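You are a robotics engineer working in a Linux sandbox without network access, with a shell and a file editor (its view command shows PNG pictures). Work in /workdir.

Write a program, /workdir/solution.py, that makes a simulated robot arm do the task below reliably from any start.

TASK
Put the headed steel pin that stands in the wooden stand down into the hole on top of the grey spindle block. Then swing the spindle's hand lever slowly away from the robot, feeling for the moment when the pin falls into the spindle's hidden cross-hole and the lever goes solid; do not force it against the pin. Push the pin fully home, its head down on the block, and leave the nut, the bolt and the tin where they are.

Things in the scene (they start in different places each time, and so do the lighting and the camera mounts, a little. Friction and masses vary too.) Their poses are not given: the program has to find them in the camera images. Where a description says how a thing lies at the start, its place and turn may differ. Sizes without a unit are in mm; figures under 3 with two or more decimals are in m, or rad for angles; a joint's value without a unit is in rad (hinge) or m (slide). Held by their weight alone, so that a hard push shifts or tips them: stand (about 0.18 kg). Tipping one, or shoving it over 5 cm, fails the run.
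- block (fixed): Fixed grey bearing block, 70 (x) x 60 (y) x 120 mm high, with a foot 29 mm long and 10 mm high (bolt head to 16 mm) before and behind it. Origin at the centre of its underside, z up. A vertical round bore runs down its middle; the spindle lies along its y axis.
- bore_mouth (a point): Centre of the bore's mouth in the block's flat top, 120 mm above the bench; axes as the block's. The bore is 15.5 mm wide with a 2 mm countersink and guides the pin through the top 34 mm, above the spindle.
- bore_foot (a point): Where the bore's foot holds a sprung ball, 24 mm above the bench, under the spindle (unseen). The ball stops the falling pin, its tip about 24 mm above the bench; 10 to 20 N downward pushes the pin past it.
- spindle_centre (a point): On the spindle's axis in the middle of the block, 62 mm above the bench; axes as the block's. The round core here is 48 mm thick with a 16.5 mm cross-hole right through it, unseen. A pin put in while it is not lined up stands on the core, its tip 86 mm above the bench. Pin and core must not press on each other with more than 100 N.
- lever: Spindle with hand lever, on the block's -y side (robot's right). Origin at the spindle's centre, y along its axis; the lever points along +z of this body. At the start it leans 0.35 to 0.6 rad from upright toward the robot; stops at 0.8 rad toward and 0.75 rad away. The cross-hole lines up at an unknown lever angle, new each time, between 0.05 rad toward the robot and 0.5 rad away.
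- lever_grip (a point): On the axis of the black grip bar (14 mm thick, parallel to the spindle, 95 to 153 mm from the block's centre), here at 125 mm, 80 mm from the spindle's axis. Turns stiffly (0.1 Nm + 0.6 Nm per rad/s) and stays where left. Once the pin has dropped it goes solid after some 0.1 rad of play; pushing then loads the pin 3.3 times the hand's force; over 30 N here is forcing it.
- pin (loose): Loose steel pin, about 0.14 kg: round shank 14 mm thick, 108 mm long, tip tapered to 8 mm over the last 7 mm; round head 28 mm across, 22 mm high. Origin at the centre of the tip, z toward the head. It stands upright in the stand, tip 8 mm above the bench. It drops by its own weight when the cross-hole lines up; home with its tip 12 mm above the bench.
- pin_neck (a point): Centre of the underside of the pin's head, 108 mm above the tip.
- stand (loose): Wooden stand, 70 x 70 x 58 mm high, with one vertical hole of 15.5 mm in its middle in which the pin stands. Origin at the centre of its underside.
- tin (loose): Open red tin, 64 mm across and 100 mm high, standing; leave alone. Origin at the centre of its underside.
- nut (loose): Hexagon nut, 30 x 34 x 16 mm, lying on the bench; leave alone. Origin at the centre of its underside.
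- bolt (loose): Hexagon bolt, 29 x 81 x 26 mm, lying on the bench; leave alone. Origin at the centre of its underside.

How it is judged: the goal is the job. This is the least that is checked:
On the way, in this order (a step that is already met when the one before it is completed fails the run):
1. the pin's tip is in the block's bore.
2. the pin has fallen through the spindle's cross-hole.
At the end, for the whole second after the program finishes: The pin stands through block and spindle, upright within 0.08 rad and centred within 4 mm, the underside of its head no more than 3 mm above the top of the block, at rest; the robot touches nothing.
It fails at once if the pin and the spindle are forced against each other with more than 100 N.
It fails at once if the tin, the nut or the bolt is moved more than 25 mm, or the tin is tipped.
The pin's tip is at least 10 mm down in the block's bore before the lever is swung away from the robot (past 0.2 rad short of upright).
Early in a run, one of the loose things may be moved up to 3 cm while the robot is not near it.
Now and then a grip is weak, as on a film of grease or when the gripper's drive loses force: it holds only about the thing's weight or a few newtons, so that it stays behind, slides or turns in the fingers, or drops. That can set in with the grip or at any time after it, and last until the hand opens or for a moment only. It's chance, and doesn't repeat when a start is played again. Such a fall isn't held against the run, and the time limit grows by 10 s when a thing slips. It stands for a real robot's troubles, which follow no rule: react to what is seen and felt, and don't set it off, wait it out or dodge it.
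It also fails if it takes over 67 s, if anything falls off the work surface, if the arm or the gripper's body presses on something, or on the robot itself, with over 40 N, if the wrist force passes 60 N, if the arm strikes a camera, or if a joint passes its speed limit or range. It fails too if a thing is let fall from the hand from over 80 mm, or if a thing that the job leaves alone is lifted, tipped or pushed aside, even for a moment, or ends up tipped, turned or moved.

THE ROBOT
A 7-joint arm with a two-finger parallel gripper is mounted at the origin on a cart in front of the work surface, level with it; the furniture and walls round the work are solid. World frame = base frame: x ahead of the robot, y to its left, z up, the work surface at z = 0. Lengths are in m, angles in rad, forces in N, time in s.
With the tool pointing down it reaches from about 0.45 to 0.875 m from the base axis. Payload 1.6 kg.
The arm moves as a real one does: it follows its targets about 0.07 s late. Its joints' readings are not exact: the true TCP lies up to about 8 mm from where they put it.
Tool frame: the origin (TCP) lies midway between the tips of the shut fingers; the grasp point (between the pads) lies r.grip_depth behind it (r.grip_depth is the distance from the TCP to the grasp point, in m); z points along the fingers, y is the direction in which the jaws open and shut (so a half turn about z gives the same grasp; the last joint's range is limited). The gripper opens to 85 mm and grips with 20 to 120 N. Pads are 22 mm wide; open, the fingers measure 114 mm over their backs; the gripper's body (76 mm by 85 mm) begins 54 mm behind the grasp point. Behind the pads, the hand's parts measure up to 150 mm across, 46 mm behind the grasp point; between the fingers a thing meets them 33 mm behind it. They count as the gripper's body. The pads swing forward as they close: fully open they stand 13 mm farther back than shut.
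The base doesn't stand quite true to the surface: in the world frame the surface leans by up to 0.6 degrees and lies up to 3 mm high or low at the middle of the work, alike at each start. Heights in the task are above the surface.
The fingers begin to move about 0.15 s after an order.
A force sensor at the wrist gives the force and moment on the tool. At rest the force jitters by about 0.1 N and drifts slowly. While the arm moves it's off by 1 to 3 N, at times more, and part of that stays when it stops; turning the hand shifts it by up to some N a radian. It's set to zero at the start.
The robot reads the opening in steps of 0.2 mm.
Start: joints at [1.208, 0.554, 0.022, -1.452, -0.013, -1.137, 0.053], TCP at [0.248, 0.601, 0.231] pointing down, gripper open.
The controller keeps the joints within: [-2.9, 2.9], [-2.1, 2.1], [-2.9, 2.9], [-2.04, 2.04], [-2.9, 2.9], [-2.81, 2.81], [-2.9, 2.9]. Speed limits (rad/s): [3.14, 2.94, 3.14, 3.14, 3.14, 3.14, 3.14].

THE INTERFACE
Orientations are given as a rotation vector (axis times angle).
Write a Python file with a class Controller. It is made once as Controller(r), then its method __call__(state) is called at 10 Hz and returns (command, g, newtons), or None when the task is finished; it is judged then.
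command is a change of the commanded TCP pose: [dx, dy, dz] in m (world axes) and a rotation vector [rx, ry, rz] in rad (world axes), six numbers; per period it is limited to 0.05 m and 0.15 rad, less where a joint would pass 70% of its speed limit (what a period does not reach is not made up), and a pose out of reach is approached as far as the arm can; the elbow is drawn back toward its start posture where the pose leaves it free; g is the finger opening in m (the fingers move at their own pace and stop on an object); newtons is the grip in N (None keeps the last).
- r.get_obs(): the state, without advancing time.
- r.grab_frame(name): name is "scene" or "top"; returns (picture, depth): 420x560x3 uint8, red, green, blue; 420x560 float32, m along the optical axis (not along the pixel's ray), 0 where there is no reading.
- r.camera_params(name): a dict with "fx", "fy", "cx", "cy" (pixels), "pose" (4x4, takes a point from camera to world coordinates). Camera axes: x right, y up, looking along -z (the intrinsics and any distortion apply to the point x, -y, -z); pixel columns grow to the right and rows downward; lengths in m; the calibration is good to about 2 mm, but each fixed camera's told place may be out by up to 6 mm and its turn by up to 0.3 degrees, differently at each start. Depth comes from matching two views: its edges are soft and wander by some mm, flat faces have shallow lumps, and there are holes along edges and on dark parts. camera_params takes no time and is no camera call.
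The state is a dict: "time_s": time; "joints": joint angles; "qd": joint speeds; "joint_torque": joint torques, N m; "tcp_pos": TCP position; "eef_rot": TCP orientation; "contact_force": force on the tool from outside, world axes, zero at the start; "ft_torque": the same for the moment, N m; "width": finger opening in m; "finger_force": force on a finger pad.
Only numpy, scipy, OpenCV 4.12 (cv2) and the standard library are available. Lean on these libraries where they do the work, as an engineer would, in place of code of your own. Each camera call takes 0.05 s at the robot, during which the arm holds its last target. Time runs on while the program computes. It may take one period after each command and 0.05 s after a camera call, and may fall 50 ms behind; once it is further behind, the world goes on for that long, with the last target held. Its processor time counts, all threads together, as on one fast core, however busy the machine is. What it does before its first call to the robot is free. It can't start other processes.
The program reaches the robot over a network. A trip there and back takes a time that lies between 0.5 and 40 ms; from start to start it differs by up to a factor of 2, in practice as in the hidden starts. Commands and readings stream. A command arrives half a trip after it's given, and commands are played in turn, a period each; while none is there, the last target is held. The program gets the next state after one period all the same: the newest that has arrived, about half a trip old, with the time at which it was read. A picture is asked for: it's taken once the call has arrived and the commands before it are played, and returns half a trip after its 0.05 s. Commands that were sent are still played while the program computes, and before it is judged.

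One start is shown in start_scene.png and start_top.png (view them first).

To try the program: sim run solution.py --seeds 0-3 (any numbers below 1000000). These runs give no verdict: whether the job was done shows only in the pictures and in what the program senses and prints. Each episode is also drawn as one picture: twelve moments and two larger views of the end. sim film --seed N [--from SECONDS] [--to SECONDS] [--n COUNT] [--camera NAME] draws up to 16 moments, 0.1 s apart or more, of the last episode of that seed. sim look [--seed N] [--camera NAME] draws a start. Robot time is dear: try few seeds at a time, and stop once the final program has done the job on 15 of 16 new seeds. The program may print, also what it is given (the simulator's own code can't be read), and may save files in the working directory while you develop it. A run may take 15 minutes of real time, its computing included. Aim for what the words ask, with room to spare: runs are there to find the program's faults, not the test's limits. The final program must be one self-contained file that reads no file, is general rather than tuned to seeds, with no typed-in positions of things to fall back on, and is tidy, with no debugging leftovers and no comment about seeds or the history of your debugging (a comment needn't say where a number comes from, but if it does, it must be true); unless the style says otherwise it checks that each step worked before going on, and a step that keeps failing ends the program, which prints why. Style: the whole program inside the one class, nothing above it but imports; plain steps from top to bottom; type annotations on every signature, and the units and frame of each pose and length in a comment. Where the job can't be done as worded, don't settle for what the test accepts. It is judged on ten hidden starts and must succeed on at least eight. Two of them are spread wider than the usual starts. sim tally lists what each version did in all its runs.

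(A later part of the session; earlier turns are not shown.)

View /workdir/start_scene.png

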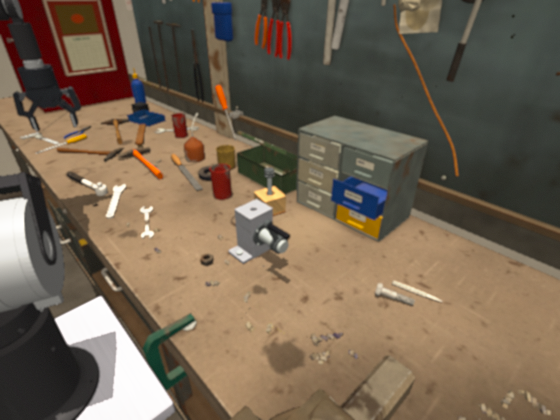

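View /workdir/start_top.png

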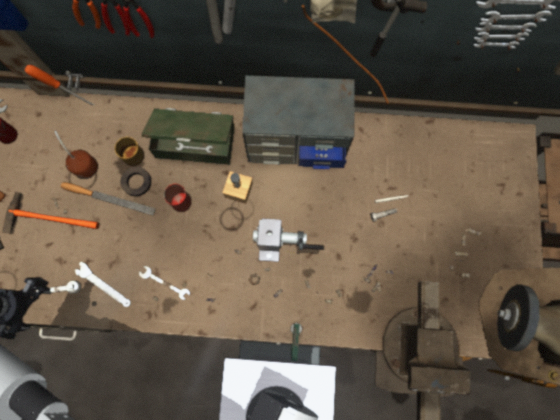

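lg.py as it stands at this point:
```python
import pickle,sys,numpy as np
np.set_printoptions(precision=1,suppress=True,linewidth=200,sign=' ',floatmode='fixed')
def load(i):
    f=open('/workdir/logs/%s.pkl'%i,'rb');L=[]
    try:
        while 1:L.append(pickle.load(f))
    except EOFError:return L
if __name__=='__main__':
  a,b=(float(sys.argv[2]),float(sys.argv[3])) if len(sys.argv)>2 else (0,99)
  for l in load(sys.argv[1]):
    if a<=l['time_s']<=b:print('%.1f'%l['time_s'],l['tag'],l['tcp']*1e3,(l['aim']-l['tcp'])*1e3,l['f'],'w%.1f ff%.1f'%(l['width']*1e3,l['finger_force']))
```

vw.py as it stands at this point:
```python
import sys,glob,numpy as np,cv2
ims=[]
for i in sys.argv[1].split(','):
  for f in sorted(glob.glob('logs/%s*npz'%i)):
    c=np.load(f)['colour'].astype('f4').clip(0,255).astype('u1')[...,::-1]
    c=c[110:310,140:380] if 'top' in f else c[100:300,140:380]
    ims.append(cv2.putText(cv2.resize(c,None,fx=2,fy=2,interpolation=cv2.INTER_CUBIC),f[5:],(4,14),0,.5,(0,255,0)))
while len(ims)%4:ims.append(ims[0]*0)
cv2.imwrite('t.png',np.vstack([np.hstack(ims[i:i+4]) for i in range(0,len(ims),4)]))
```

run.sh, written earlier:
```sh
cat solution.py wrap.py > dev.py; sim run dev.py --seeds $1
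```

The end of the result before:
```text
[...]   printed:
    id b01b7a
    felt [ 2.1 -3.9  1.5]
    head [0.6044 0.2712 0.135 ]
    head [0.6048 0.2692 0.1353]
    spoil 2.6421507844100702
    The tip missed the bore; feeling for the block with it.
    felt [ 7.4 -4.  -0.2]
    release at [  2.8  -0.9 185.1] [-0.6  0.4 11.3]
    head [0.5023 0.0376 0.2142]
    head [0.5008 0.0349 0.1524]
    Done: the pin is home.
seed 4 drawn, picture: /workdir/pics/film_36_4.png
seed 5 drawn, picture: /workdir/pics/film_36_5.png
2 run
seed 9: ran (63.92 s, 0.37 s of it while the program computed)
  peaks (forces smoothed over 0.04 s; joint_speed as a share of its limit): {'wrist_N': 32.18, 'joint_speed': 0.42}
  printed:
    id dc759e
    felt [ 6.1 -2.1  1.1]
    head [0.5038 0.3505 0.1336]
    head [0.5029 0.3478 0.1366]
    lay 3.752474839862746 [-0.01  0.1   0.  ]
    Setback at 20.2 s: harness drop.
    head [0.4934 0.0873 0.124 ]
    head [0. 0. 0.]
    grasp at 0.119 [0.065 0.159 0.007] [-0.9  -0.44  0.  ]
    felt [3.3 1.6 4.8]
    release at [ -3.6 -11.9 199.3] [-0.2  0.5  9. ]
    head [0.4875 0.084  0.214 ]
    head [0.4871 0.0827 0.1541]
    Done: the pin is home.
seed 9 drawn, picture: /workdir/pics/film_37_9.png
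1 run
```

```bash
cd /workdir; awk 'length>120' solution.py; sed -n 75,300p solution.py; sim run solution.py --seeds 100-107
```

```text
        try:
            return next(self.steps, None)
        except self.Failure as failure:
            print(f"Stopped: {failure}.")
            return None

    # ---------------------------------------------------------------- the job
    # Positions handed to the moves are in the block frame, m.

    def job(self) -> Steps:
        top, scene = self.look("top"), self.look("scene")
        self.find_block(top, scene)
        lever_angle = self.find_lever(top, scene)
        self.stand, self.bare_bench = self.find_stand(top), top
        yield from self.locate_block_by_touch()
        yield from self.set_pin()
        head_top = yield from self.swing_lever(lever_angle)
        yield from self.push_pin_home(head_top)
        print("Done: the pin is home.")

    def locate_block_by_touch(self) -> Steps:
        """Corrects the block frame by feeling the block with the shut fingers."""
        yield from self.move([0.0, 0.0, self.BLOCK_TOP + 0.060], self.DOWN)
        fingertips = yield from self.feel_block(np.zeros(3), self.FINGERTIPS_HALF)
        self.origin = self.origin - self.axes.apply(fingertips)
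        yield from self.rise_to(0.170)

    def feel_block(self, feeler: np.ndarray, half_width: tuple[float, float]) -> Steps:
        """Touches the block's top and two sides with the fingertips or the pin's tip.

        `feeler` is that tip's believed offset from the TCP, and `half_width` its size along x and y
        (block axes, m). Returns the offset that agrees with the touches.
        """
        over, beside, gap = self.BLOCK_TOP + 0.012, self.BLOCK_TOP - 0.010, 0.018  # m
        side = -1.0 if np.hypot(*self.origin[:2]) > 0.53 else 1.0  # the x face that is easier to reach
        yield from self.move([0.016 * side, 0.014, self.BLOCK_TOP + 0.015] - feeler)
        feeler = yield from self.feel_face(feeler, self.Z, self.BLOCK_TOP, 0.011)
        for outward, face in zip((side * self.X, self.Y), np.add(self.BLOCK_HALF, half_width)):
            yield from self.rise_to(over - feeler[2])
            yield from self.move(outward * (face + gap) + over * self.Z - feeler)
            if (yield from self.creep(-self.Z, over - beside, 0.035, 8.0)):
                raise self.Failure("something is in the way beside the block")
            feeler = yield from self.feel_face(feeler, outward, face, 0.018)
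        return feeler

    def feel_face(self, feeler: np.ndarray, outward: np.ndarray, face: float, speed: float) -> Steps:
        """Approaches a face at `speed` m/s; corrects `feeler` so that it meets it `face` m out along `outward`."""
        yield from self.tare()
        firm = 3.0  # N
        end = self.aim() @ outward - 0.045  # m along `outward`
        forces, places = [0.0], [self.tcp() @ outward]  # N and m along `outward`
        while min(forces[-2:]) < firm:  # a real contact lasts; an error of the sensor passes
            if self.aim() @ outward < end:
                raise self.Failure("the block was not felt where the cameras saw it")
            step = speed * self.PERIOD if forces[-1] < firm else 0.0
            yield self.command(self.aim() - step * outward)
            forces.append(self.force() @ outward)
            places.append(self.tcp() @ outward)
        # A held pin springs aside by several mm, so the contact is traced back to zero force.
        pressed = np.array([(force, place) for force, place in zip(forces[-5:], places[-5:]) if force > 1.0])
        softness = np.clip(-np.polyfit(*pressed.T, 1)[0], 0.0, 0.0013)  # m/N
        contact = np.mean(pressed @ [softness, 1.0])
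        yield self.command(self.aim() + 0.006 * outward)
        return feeler + outward * (face - contact - feeler @ outward)

    def set_pin(self) -> Steps:
        """Fetches the pin from wherever it is and stands it in the bore, trying again after a setback."""
        for _ in range(4):
            try:
                tip = yield from self.fetch_pin()
                yield from self.insert_pin(tip)
            except self.Setback as setback:
                print(f"Setback at {self.state['time_s']:.1f} s: {setback}.")
            self.carrying, self.opening, self.grip = False, self.OPENING, self.LIGHT_GRIP
            yield from self.rise_to(self.CLEAR_HEIGHT)
            yield from self.move(self.aim(), self.DOWN)
            head_top = self.find_head(self.block_seen["top"], self.CORE_TOP)[2]
            if head_top > self.CORE_TOP + self.PIN_LENGTH + 0.015:
                raise self.Failure("the pin is stuck in the bore's mouth")
            if head_top > self.CORE_TOP + self.PIN_LENGTH - 0.025:
                return
        raise self.Failure("the pin could not be set in the bore")

    def fetch_pin(self) -> Steps:
        """Looks for the pin and takes it up; returns its tip's offset from the TCP (block axes, m)."""
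        yield from self.move(self.left_of(self.from_top(self.stand, 0.0), 0.40, 0.220))
        top = self.look("top")
        self.stand = self.find_stand(top)
        head = self.find_head(self.stand, self.TIP_IN_STAND)
        if head[2] > self.TIP_IN_STAND + self.SHANK_LENGTH:
            self.bare_bench = top
            return (yield from self.take_from_stand(head))
        tip = yield from self.take_from_bench(top)
        return (yield from self.locate_tip_by_touch(tip))

    def take_from_stand(self, head: np.ndarray) -> Steps:
        """Draws the pin, last seen at `head` (scene camera frame, m); returns its tip's offset (block axes, m)."""
        tip = self.from_top(self.stand, self.TIP_IN_STAND)
        self.opening = self.OPENING
        yield from self.move(tip + (self.PIN_LENGTH + 0.045) * self.Z)
        if np.linalg.norm((self.find_head(self.stand, self.TIP_IN_STAND) - head)[:2]) > 0.008:
            raise self.Setback("the stand has moved")
        yield from self.move(tip + (self.SHANK_LENGTH - 0.010) * self.Z, guard=8.0)
        yield from self.close_on_pin()
        offset = (tip - self.tcp()) * [1, 0, 1]  # the jaws centre the pin along y
        yield from self.try_grip(0.025)
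        yield from self.rise_to(self.BLOCK_TOP + 0.034 - offset[2])  # clears the block even if the pin has slid
        return offset

    def take_from_bench(self, top: SimpleNamespace) -> Steps:
        """Picks up a fallen pin and turns it upright, the hand level; returns its tip's offset (block axes, m)."""
        tip, heading = self.find_fallen_pin(top)
        along = np.array([np.cos(heading), np.sin(heading), 0.0])  # from tip to head, block axes
        grasp = self.free_grasp(top, tip, along)
        # The head is first swung to the robot's right, so that tipping the hand over to the left raises it.
        x, y, _ = self.origin
        bearing = np.arctan2(y, x) - self.axes.as_rotvec()[2]  # of the block from the robot, block axes, rad
        swing = (bearing - np.pi / 2 - heading + np.pi) % (2 * np.pi) - np.pi
        swung = Rotation.from_rotvec((bearing + np.copysign(np.pi / 2, swing)) * self.Z) * self.DOWN
        picking = Rotation.from_rotvec(-swing * self.Z) * swung
        outward = np.array([np.cos(bearing), np.sin(bearing), 0.0])
        tipping = Rotation.from_rotvec((self.LYING_SLOPE - np.pi / 2) * outward)
        self.opening = 0.050
        yield from self.move(grasp * [1, 1, 0] + 0.170 * self.Z, picking)
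        yield from self.move(grasp + 0.040 * self.Z)
        yield from self.move(grasp, guard=8.0)
        yield from self.close_on_pin()
        offset = picking.inv().apply(tip - self.tcp()) * [1, 0, 1]  # tool axes, m
        yield from self.try_grip(0.015)
        yield from self.rise_to(0.170)
        yield from self.move(self.left_of(np.zeros(3), 0.20, 0.290), swung)
        yield from self.move([0.0, 0.0, 0.290], tipping * swung)
        return (tipping * swung).apply(offset)

    def close_on_pin(self) -> Steps:
        yield from self.fingers(0.0, self.FIRM_GRIP)
        self.carrying = True

    def try_grip(self, lift: float) -> Steps:
        """Lifts the pin by `lift` m, and sets it down again if the fingers are not pressing on it."""
        yield from self.move(self.aim() + lift * self.Z)
        if self.state["finger_force"] < self.LIGHT_GRIP:
            yield from self.tare()
            yield from self.creep(-self.Z, lift - 0.002, 0.025, 4.0)
            yield from self.release()
            raise self.Setback("the grip is weak")

    def release(self) -> Steps:
        self.carrying = False
        yield from self.fingers(self.OPENING, self.LIGHT_GRIP)

    def locate_tip_by_touch(self, tip: np.ndarray) -> Steps:
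        """Corrects the pin's `tip` offset from the TCP (block axes, m) by feeling the block with it."""
        tip = yield from self.feel_block(tip, (self.SHANK_RADIUS, self.SHANK_RADIUS))
        yield from self.rise_to(self.BLOCK_TOP + 0.012 - tip[2])
        return tip

    def insert_pin(self, tip: np.ndarray) -> Steps:
        """Stands the pin on the core and lets go. `tip` is its offset from the TCP (block axes, m)."""
        if not (yield from self.enter_bore(tip)):
            print("The tip missed the bore; feeling for the block with it.")
            tip = tip + (self.BLOCK_TOP - (self.tcp() + tip)[2]) * self.Z
            yield from self.rise_to(self.BLOCK_TOP + 0.030 - tip[2])
            tip = yield from self.locate_tip_by_touch(tip)
            if not (yield from self.enter_bore(tip)):
                raise self.Failure("the pin does not go into the bore")
        # A pin that has slid in the fingers meets the core early, one that slides back meets it late.
        for height, speed in ((self.CORE_TOP + 0.005, 0.020), (self.CORE_TOP - 0.003, 0.008)):
            yield from self.creep(-self.Z, (self.aim() + tip)[2] - height, speed, 7.0, give=0.0002)
        yield from self.release()

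    def enter_bore(self, tip: np.ndarray) -> Steps:
        """Lowers the `tip` (offset from the TCP, block axes, m) into the mouth; returns whether it went in."""
        yield from self.move(self.aim() * self.Z - tip * [1, 1, 0])
        yield from self.tare()
        yield from self.creep(-self.Z, (self.aim() + tip)[2] - self.BLOCK_TOP - 0.003, 0.025, 10.0, give=0.0002)
        # Depth alone proves nothing, since a pin that stands on the block can slide up in a weak grip.
        entered = False
        while (self.aim() + tip)[2] > self.BLOCK_TOP - 0.016:
            if (yield from self.creep(-self.Z, 0.0012, 0.012, 10.0, give=0.0002)):
                break
            entered |= self.force()[2] < 2.2 and (self.tcp() + tip)[2] < self.BLOCK_TOP - 0.003
        return entered

    def swing_lever(self, angle: float) -> Steps:
        """Pushes the lever on from `angle` (rad from upright) until it goes solid on the fallen pin.

        Returns the height of the pin's head above the bench, m.
        """
        self.opening = 0.0
        for solid in (7.5, 11.0, 15.0):  # N
            angle -= 0.15
            start = self.behind_bar(angle)
            yield from self.move(start * [1, 1, 0] + self.aim() * self.Z)
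            yield from self.move(start + 0.040 * self.Z)
            yield from self.move(start, guard=8.0)
            yield from self.tare()
            # The lever drags more while it is well short of any angle at which the hole can line up.
            while -self.force()[0] < solid + (5.0 if angle < -0.15 else 0.0):
                if angle > 0.72:
                    raise self.Failure("the lever never went solid")
                angle += (0.22 if angle < -0.28 else 0.14) * self.PERIOD
                yield self.command(self.behind_bar(angle))
            yield self.command(self.behind_bar(angle - 0.06))
            yield from self.move(self.behind_bar(angle - 0.15))
            yield from self.rise_to(self.CLEAR_HEIGHT)
            head_top = self.find_head(self.block_seen["top"], self.CORE_TOP)[2]
            if self.BLOCK_TOP + 0.010 < head_top < self.CORE_TOP + self.PIN_LENGTH - 0.025:
                return head_top
        raise self.Failure("the lever is solid, but the pin is not seen to have fallen")

    def behind_bar(self, angle: float) -> np.ndarray:
        """TCP (block frame, m) that touches the grip bar at `angle` rad from upright, away from the robot."""
        x = self.LEVER_RADIUS * np.sin(angle) - self.BAR_RADIUS - self.FINGERTIPS_HALF[0]
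        z = self.SPINDLE_HEIGHT + self.LEVER_RADIUS * np.cos(angle) - 0.014
        return np.array([x, -0.130, z + self.BAR_RADIUS * angle])  # the bar turns, and so rolls on the fingers

    def push_pin_home(self, head_top: float) -> Steps:
        """Presses the head, seen `head_top` m above the bench, until it is felt to sit on the block."""
        home = self.BLOCK_TOP + self.PIN_LENGTH - self.SHANK_LENGTH  # top of the head, m above the bench
        start = max(head_top + 0.010, self.TIP_ON_BALL + self.PIN_LENGTH + 0.005)
        yield from self.move([0.0, 0.0, start + 0.030])
        yield from self.move([0.0, 0.0, start], guard=8.0)
        yield from self.tare()
        for seated in (24.0, 34.0):  # N, more than the sprung ball takes
            yield from self.creep(-self.Z, self.aim()[2] - home, 0.008, seated)
seed 100: ran (38.39 s, 0.32 s of it while the program computed)
  peaks (forces smoothed over 0.04 s; joint_speed as a share of its limit): {'wrist_N': 28.19, 'joint_speed': 0.25}
  printed:
    Done: the pin is home.
seed 101: ran (48.03 s, 0.23 s of it while the program computed)
  peaks (forces smoothed over 0.04 s; joint_speed as a share of its limit): {'wrist_N': 29.41, 'joint_speed': 0.27}
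  printed:
    Setback at 18.4 s: the grip is weak.
    Done: the pin is home.
seed 102: ran (43.18 s, 0.19 s of it while the program computed)
  peaks (forces smoothed over 0.04 s; joint_speed as a share of its limit): {'wrist_N': 24.99, 'joint_speed': 0.31}
  printed:
    Done: the pin is home.
seed 103: ran (43.45 s, 0.16 s of it while the program computed)
  peaks (forces smoothed over 0.04 s; joint_speed as a share of its limit): {'wrist_N': 30.85, 'joint_speed': 0.3}
  printed:
    Done: the pin is home.
seed 104: ran (55.16 s, 0.38 s of it while the program computed)
  peaks (forces smoothed over 0.04 s; joint_speed as a share of its limit): {'wrist_N': 29.63, 'joint_speed': 0.36}
  printed:
    The tip missed the bore; feeling for the block with it.
    Done: the pin is home.
seed 105: ran (42.44 s, 0.35 s of it while the program computed)
  peaks (forces smoothed over 0.04 s; joint_speed as a share of its limit): {'wrist_N': 27.97, 'joint_speed': 0.29}
  printed:
    Done: the pin is home.
seed 106: ran (40.48 s, 0.2 s of it while the program computed)
  peaks (forces smoothed over 0.04 s; joint_speed as a share of its limit): {'wrist_N': 28.82, 'joint_speed': 0.27}
  printed:
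    Done: the pin is home.
seed 107: ran (42.45 s, 0.16 s of it while the program computed)
  peaks (forces smoothed over 0.04 s; joint_speed as a share of its limit): {'wrist_N': 30.3, 'joint_speed': 0.3}
  printed:
    Done: the pin is home.
seed 100 drawn, picture: /workdir/pics/film_45_100.png
seed 101 drawn, picture: /workdir/pics/film_45_101.png
seed 102 drawn, picture: /workdir/pics/film_45_102.png
seed 103 drawn, picture: /workdir/pics/film_45_103.png
seed 104 drawn, picture: /workdir/pics/film_45_104.png
seed 105 drawn, picture: /workdir/pics/film_45_105.png
seed 106 drawn, picture: /workdir/pics/film_45_106.png
seed 107 drawn, picture: /workdir/pics/film_45_107.png
8 run
```

```bash
cd /workdir; bash run.sh 104 | tee o.txt; i=$(grep " id " o.txt | awk '{print $2}'); python3 lg.py $i 15 24 | grep -E "close_on|try_grip|enter_bore/creep" | sed 's/set_pin.//'; python3 vw.py $i
```

View /workdir/t.png

```text
seed 104: ran (54.72 s, 0.33 s of it while the program computed)
  peaks (forces smoothed over 0.04 s; joint_speed as a share of its limit): {'wrist_N': 29.63, 'joint_speed': 0.37}
  printed:
    id 45eebd
    felt [-3.9 -3.3  3.6]
    head [0.4972 0.3455 0.1348]
    head [0.4958 0.347  0.1365]
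    The tip missed the bore; feeling for the block with it.
    felt [-4.4  3.5 -0.6]
    release at [  5.5  -3.1 184.1] [-0.8  0.8 10.1]
    head [ 0.4959 -0.1612  0.2161]
    head [ 0.4912 -0.1632  0.1523]
    Done: the pin is home.
seed 104 drawn, picture: /workdir/pics/film_46_104.png
1 run
17.1 fetch_pin/take_from_stand/close_on_pin/fingers/wait [-53.9 499.9 107.2] [-0.1 -0.4 -1.2] [ 0.5 -0.3 -0.6] w66.0 ff0.0
17.2 fetch_pin/take_from_stand/close_on_pin/fingers/wait [-53.9 499.9 106.7] [-0.2 -0.5 -0.7] [ 0.2 -0.0 -0.3] w66.0 ff0.0
17.3 fetch_pin/take_from_stand/close_on_pin/fingers/wait [-53.8 500.0 106.7] [-0.2 -0.5 -0.7] [ 0.4 -0.2 -0.5] w60.1 ff0.0
17.4 fetch_pin/take_from_stand/close_on_pin/fingers/wait [-53.8 500.0 106.7] [-0.3 -0.5 -0.7] [ 0.4  0.1 -0.4] w45.4 ff0.0
17.5 fetch_pin/take_from_stand/close_on_pin/fingers/wait [-53.9 500.0 106.6] [-0.2 -0.5 -0.6] [ 0.0 -0.0 -0.2] w30.2 ff0.0
17.6 fetch_pin/take_from_stand/close_on_pin/fingers/wait [-53.7 500.2 106.8] [-0.4 -0.8 -0.8] [ 0.1  0.2  4.7] w26.0 ff78.1
17.7 fetch_pin/take_from_stand/try_grip/move [-53.6 500.2 106.8] [-0.4 -0.8  3.1] [-0.2  0.2  5.1] w26.0 ff78.1
17.8 fetch_pin/take_from_stand/try_grip/move [-54.0 500.0 107.3] [-0.1 -0.6 11.2] [ 0.4  0.4 -2.8] w26.0 ff78.6
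17.9 fetch_pin/take_from_stand/try_grip/move [-55.3 498.7 111.7] [  1.2   0.7  15.4] [-0.1 -0.3 -3.1] w26.0 ff78.6
18.0 fetch_pin/take_from_stand/try_grip/move [-54.6 499.2 121.6] [ 0.5  0.2  9.4] [ 0.1  0.0 -1.6] w26.0 ff78.5
20.7 insert_pin/enter_bore/creep [   0.5    1.1  253.1] [-0.0 -1.1 -2.9] [ 0.0  0.0  0.0] w26.0 ff78.6
20.8 insert_pin/enter_bore/creep [   1.0    1.5  252.9] [-0.5 -1.5 -5.3] [ 0.3 -0.1  0.1] w26.0 ff78.6
20.9 insert_pin/enter_bore/creep [   1.0    1.3  251.0] [-0.6 -1.3 -6.0] [ 0.1 -0.3  0.1] w26.0 ff78.6
21.0 insert_pin/enter_bore/creep [   0.8    1.0  248.4] [-0.4 -1.0 -5.9] [ 0.4 -0.2  0.1] w26.0 ff78.6
21.1 insert_pin/enter_bore/creep [   0.7    0.8  245.3] [-0.3 -0.8 -5.5] [ 0.5 -0.3  0.0] w26.0 ff78.6
21.2 insert_pin/enter_bore/creep [   0.7    0.6  242.4] [-0.2 -0.6 -5.1] [ 0.3  0.1  0.1] w26.0 ff78.6
21.3 insert_pin/enter_bore/creep [   0.6    0.6  239.7] [-0.2 -0.6 -5.0] [ 0.3  0.2  0.1] w26.0 ff78.6
21.4 insert_pin/enter_bore/creep [   0.6    0.5  237.1] [-0.2 -0.5 -5.0] [ 0.1  0.1  0.0] w26.0 ff78.6
21.5 insert_pin/enter_bore/creep [   0.6    0.5  234.5] [-0.2 -0.5 -4.9] [-0.3 -0.1 -0.5] w26.0 ff78.6
21.6 insert_pin/enter_bore/creep [   0.6    0.5  231.9] [-0.2 -0.5 -4.9] [-0.0  0.1 -0.2] w26.0 ff78.6
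21.7 insert_pin/enter_bore/creep [   0.6    0.5  229.3] [-0.2 -0.5 -4.9] [ 0.1 -0.4 -0.1] w26.0 ff78.6
21.8 insert_pin/enter_bore/creep [   0.6    0.5  226.7] [-0.2 -0.5 -4.9] [ 0.3 -0.2 -0.1] w26.0 ff78.6
21.9 insert_pin/enter_bore/creep [   0.6    0.5  224.1] [-0.2 -0.5 -3.5] [ 0.7 -0.4  0.2] w26.0 ff78.6
22.0 insert_pin/enter_bore/creep [   0.5    0.5  221.9] [-0.1 -0.5 -2.5] [ 0.0 -0.1  0.3] w26.0 ff78.6
22.1 insert_pin/enter_bore/creep [   0.6    0.5  220.8] [-0.2 -0.5 -2.6] [ 0.1 -0.3  0.0] w26.0 ff78.6
22.2 insert_pin/enter_bore/creep [   0.7    0.5  219.8] [-0.2 -0.5 -2.8] [ 0.2 -0.3  0.2] w26.0 ff78.6
22.3 insert_pin/enter_bore/creep [   0.7    0.5  218.6] [-0.2 -0.5 -2.8] [ 0.2  0.0  0.0] w26.0 ff78.6
22.4 insert_pin/enter_bore/creep [   1.1    0.4  217.9] [-0.6 -0.4 -3.3] [-0.3  0.7  9.0] w26.0 ff79.5
```

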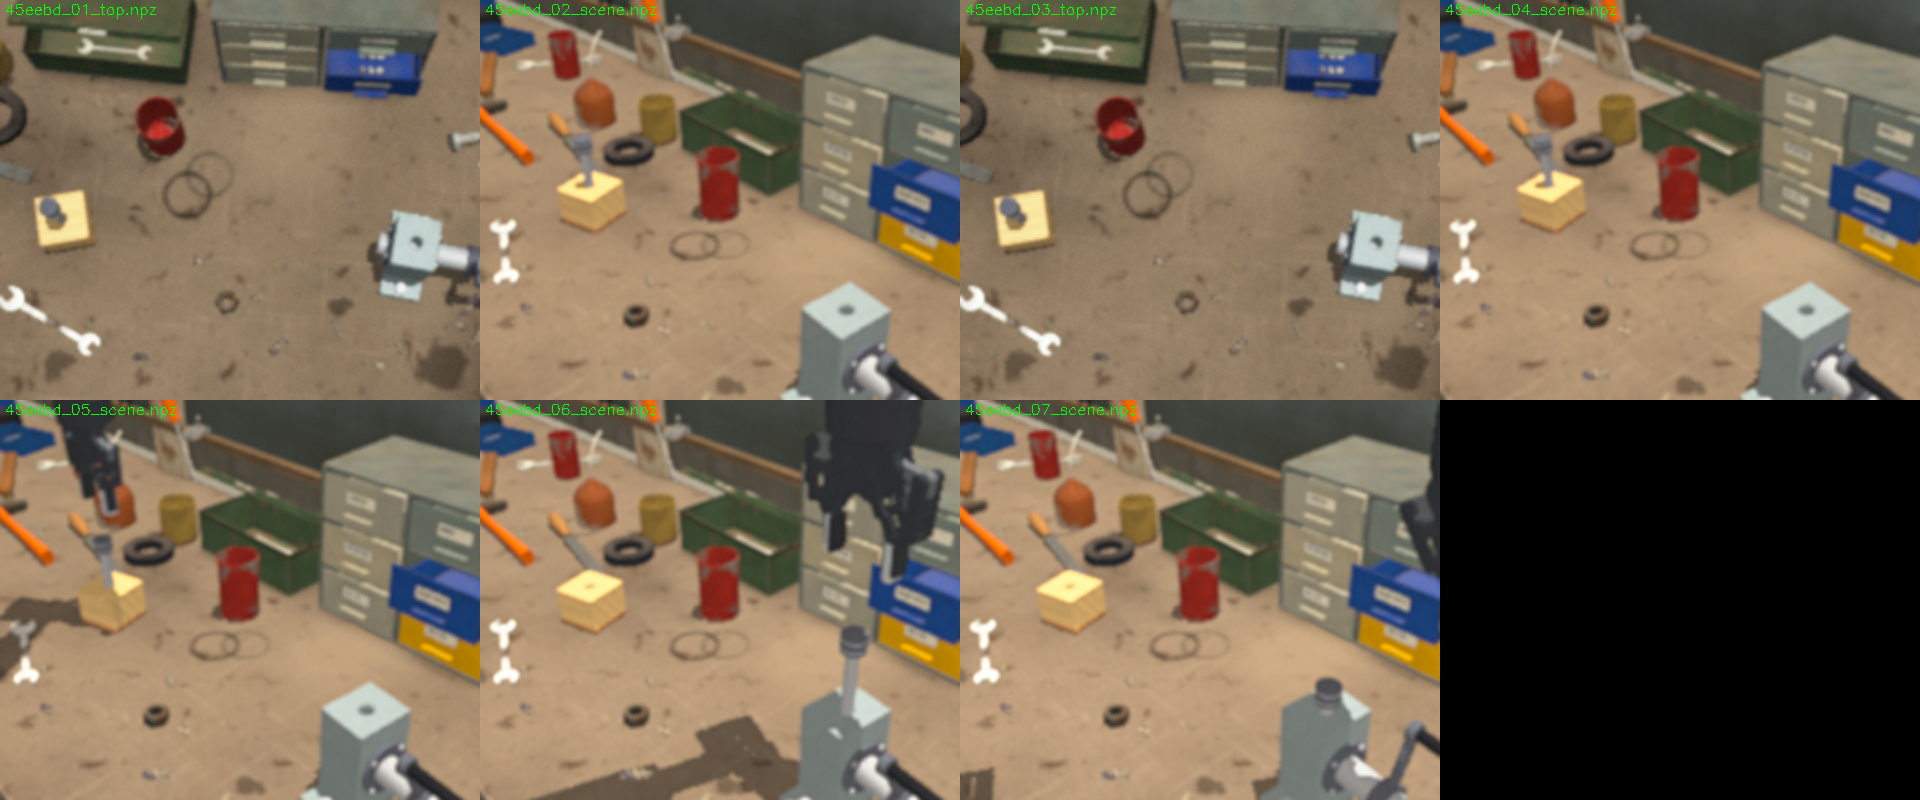

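```bash
cd /workdir; sim run solution.py --seeds 108-115; sim tally | tail -8; python3 - <<'E'
import cv2,glob,numpy as np
T=[]
for s in range(100,116):
    f=sorted(glob.glob('pics/film_*_%d.png'%s))[0];im=cv2.imread(f)
    a=cv2.resize(im[675:,600:][130:330,170:470],None,fx=1.6,fy=1.6,interpolation=cv2.INTER_CUBIC)
    T.append(cv2.putText(cv2.convertScaleAbs(a,alpha=1.6),str(s),(5,18),0,.6,(0,255,0)))
cv2.imwrite('t.png',np.vstack([np.hstack(T[i:i+4]) for i in range(0,16,4)]))
E
```

View /workdir/t.png

```text
seed 108: ran (43.78 s, 0.18 s of it while the program computed)
  peaks (forces smoothed over 0.04 s; joint_speed as a share of its limit): {'wrist_N': 31.22, 'joint_speed': 0.31}
  printed:
    Done: the pin is home.
seed 109: ran (39.87 s, 0.28 s of it while the program computed)
  peaks (forces smoothed over 0.04 s; joint_speed as a share of its limit): {'wrist_N': 26.17, 'joint_speed': 0.3}
  printed:
    Done: the pin is home.
seed 110: ran (40.18 s, 0.3 s of it while the program computed)
  peaks (forces smoothed over 0.04 s; joint_speed as a share of its limit): {'wrist_N': 27.02, 'joint_speed': 0.23}
  printed:
    Done: the pin is home.
seed 111: ran (53.25 s, 0.16 s of it while the program computed)
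  peaks (forces smoothed over 0.04 s; joint_speed as a share of its limit): {'wrist_N': 33.37, 'joint_speed': 0.32}
  printed:
    The tip missed the bore; feeling for the block with it.
    Done: the pin is home.
seed 112: ran (42.83 s, 0.13 s of it while the program computed)
  peaks (forces smoothed over 0.04 s; joint_speed as a share of its limit): {'wrist_N': 29.59, 'joint_speed': 0.31}
  printed:
    Done: the pin is home.
seed 113: ran (40.63 s, 0.24 s of it while the program computed)
  peaks (forces smoothed over 0.04 s; joint_speed as a share of its limit): {'wrist_N': 29.56, 'joint_speed': 0.3}
  printed:
    Done: the pin is home.
seed 114: ran (39.93 s, 0.25 s of it while the program computed)
  peaks (forces smoothed over 0.04 s; joint_speed as a share of its limit): {'wrist_N': 28.92, 'joint_speed': 0.29}
  printed:
    Done: the pin is home.
seed 115: ran (40.84 s, 0.27 s of it while the program computed)
  peaks (forces smoothed over 0.04 s; joint_speed as a share of its limit): {'wrist_N': 26.96, 'joint_speed': 0.39}
  printed:
    Done: the pin is home.
seed 108 drawn, picture: /workdir/pics/film_54_108.png
seed 109 drawn, picture: /workdir/pics/film_54_109.png
seed 110 drawn, picture: /workdir/pics/film_54_110.png
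seed 111 drawn, picture: /workdir/pics/film_54_111.png
seed 112 drawn, picture: /workdir/pics/film_54_112.png
seed 113 drawn, picture: /workdir/pics/film_54_113.png
seed 114 drawn, picture: /workdir/pics/film_54_114.png
seed 115 drawn, picture: /workdir/pics/film_54_115.png
8 run
version 11, devf.py: 1 runs, on seeds 9; peak wrist force 31 N, highest fall 1 mm, largest shift of a thing to be left alone 1 mm
version 12, devf.py: 2 runs, on seeds 4-5; peak wrist force 30 N, highest fall 154 mm, largest shift of a thing to be left alone 6 mm
version 13, devf.py: 1 runs, on seeds 9; peak wrist force 32 N, highest fall 1 mm, largest shift of a thing to be left alone 1 mm
version 14, devf.py: 1 runs, on seeds 0; peak wrist force 60 N, highest fall 0 mm, largest shift of a thing to be left alone 1 mm
version 15, devf.py: 2 runs, on seeds 4-5; peak wrist force 31 N, highest fall 7 mm, largest shift of a thing to be left alone 1 mm
version 16, devf.py: 1 runs, on seeds 9; peak wrist force 32 N, highest fall 8 mm, largest shift of a thing to be left alone 1 mm
version 17, solution.py as it stands: 16 runs, on seeds 100-115; peak wrist force 33 N, highest fall 9 mm, largest shift of a thing to be left alone 2 mm
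version 18, dev.py: 1 runs, on seeds 104; peak wrist force 30 N, highest fall 6 mm, largest shift of a thing to be left alone 1 mm
```

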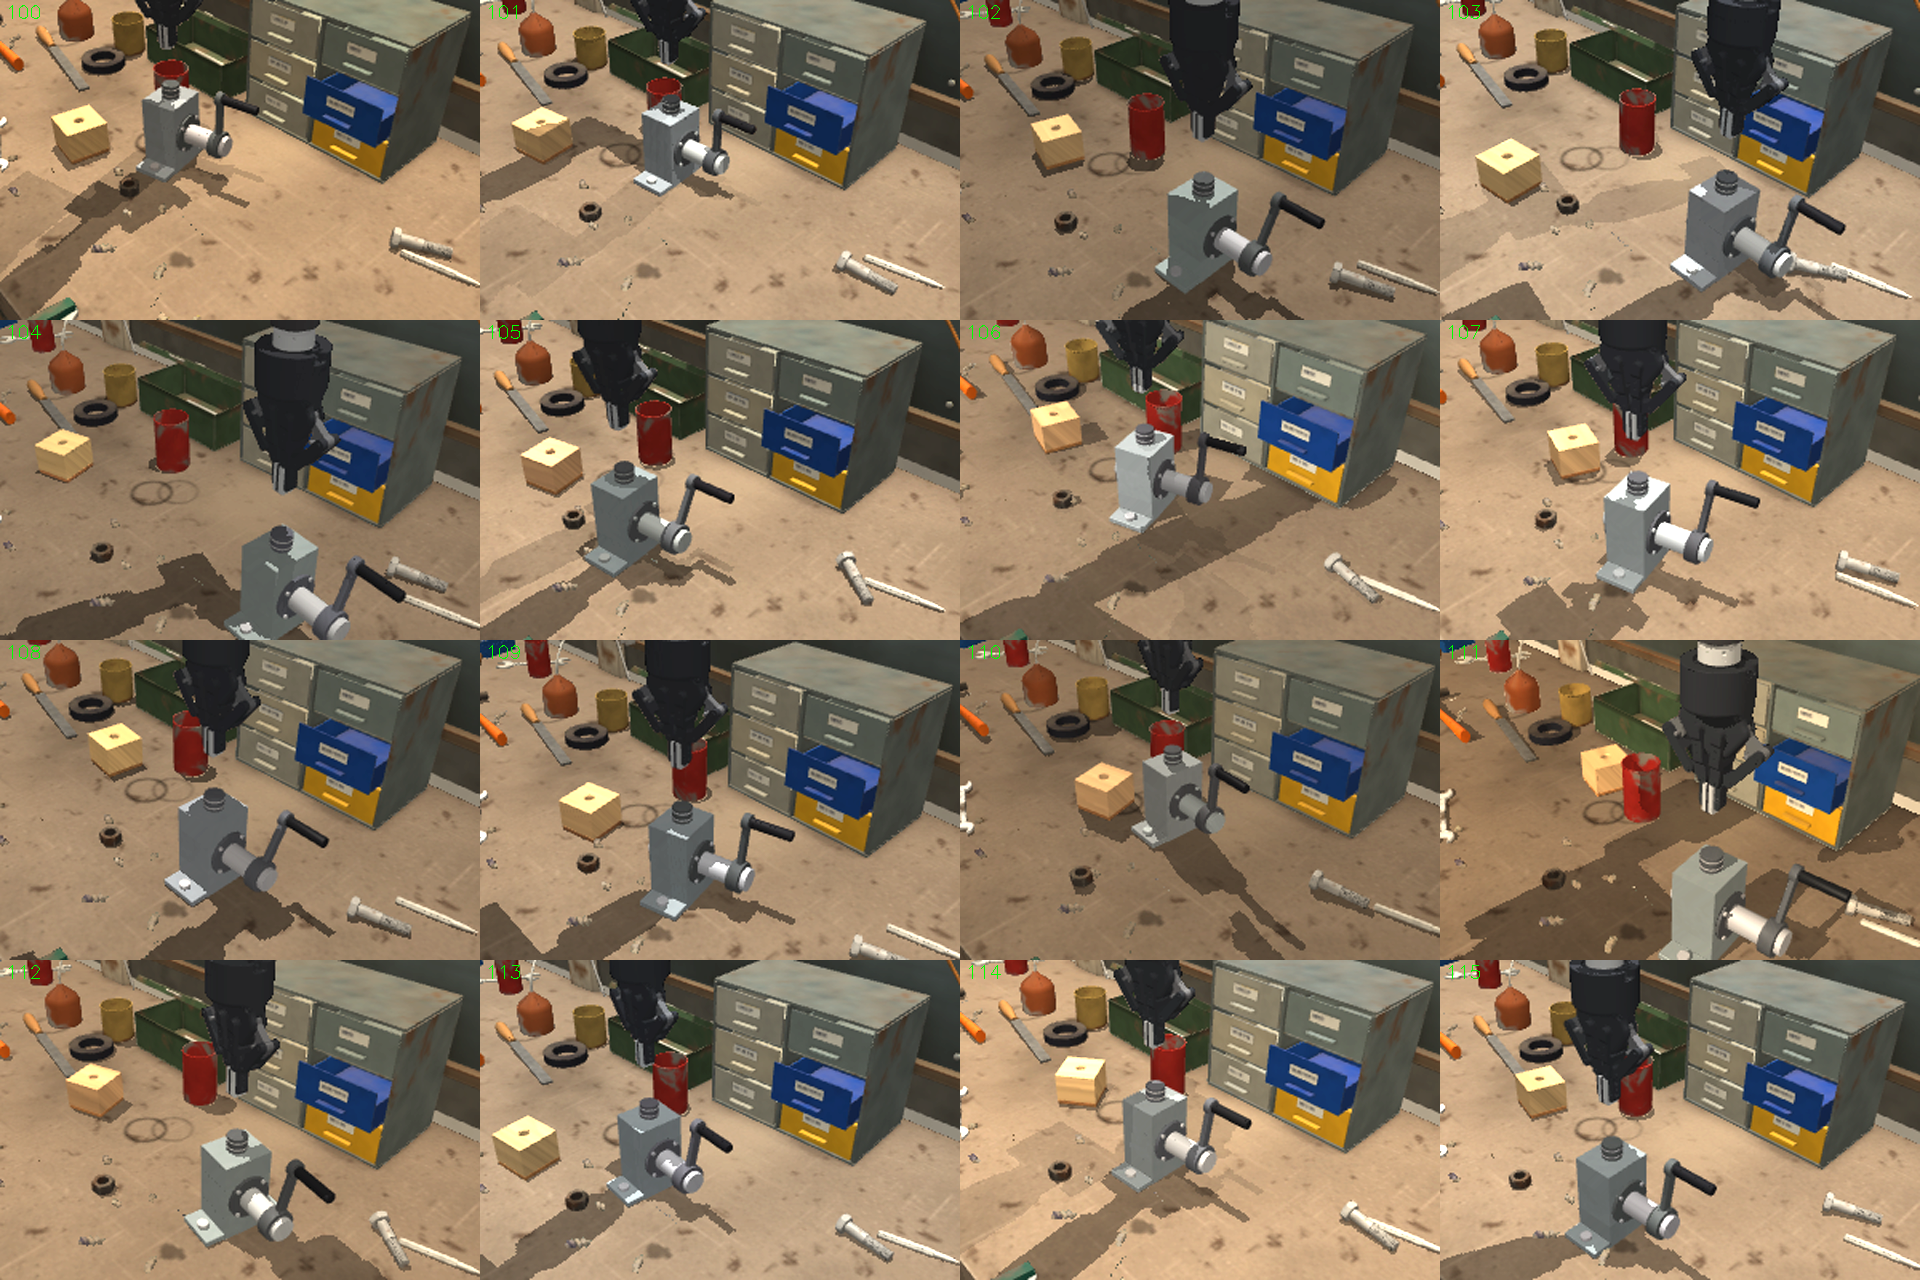

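```bash
cd /workdir; sim tally; grep -n -i -E "dbg|seed|open\(" solution.py; wc -l solution.py
```

```text
versions 1-6: 24 runs
version 7, dev.py: 1 runs, on seeds 3; peak wrist force 27 N, highest fall 6 mm, largest shift of a thing to be left alone 0 mm
version 8, devf.py: 2 runs, on seeds 1-2; peak wrist force 28 N, highest fall 9 mm, largest shift of a thing to be left alone 1 mm
version 9, devf.py: 1 runs, on seeds 4; peak wrist force 29 N, highest fall 0 mm, largest shift of a thing to be left alone 1 mm
version 10, devf.py: 1 runs, on seeds 6; peak wrist force 29 N, highest fall 8 mm, largest shift of a thing to be left alone 1 mm
version 11, devf.py: 1 runs, on seeds 9; peak wrist force 31 N, highest fall 1 mm, largest shift of a thing to be left alone 1 mm
version 12, devf.py: 2 runs, on seeds 4-5; peak wrist force 30 N, highest fall 154 mm, largest shift of a thing to be left alone 6 mm
version 13, devf.py: 1 runs, on seeds 9; peak wrist force 32 N, highest fall 1 mm, largest shift of a thing to be left alone 1 mm
version 14, devf.py: 1 runs, on seeds 0; peak wrist force 60 N, highest fall 0 mm, largest shift of a thing to be left alone 1 mm
version 15, devf.py: 2 runs, on seeds 4-5; peak wrist force 31 N, highest fall 7 mm, largest shift of a thing to be left alone 1 mm
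version 16, devf.py: 1 runs, on seeds 9; peak wrist force 32 N, highest fall 8 mm, largest shift of a thing to be left alone 1 mm
version 17, solution.py as it stands: 16 runs, on seeds 100-115; peak wrist force 33 N, highest fall 9 mm, largest shift of a thing to be left alone 2 mm
version 18, dev.py: 1 runs, on seeds 104; peak wrist force 30 N, highest fall 6 mm, largest shift of a thing to be left alone 1 mm
583 solution.py
```

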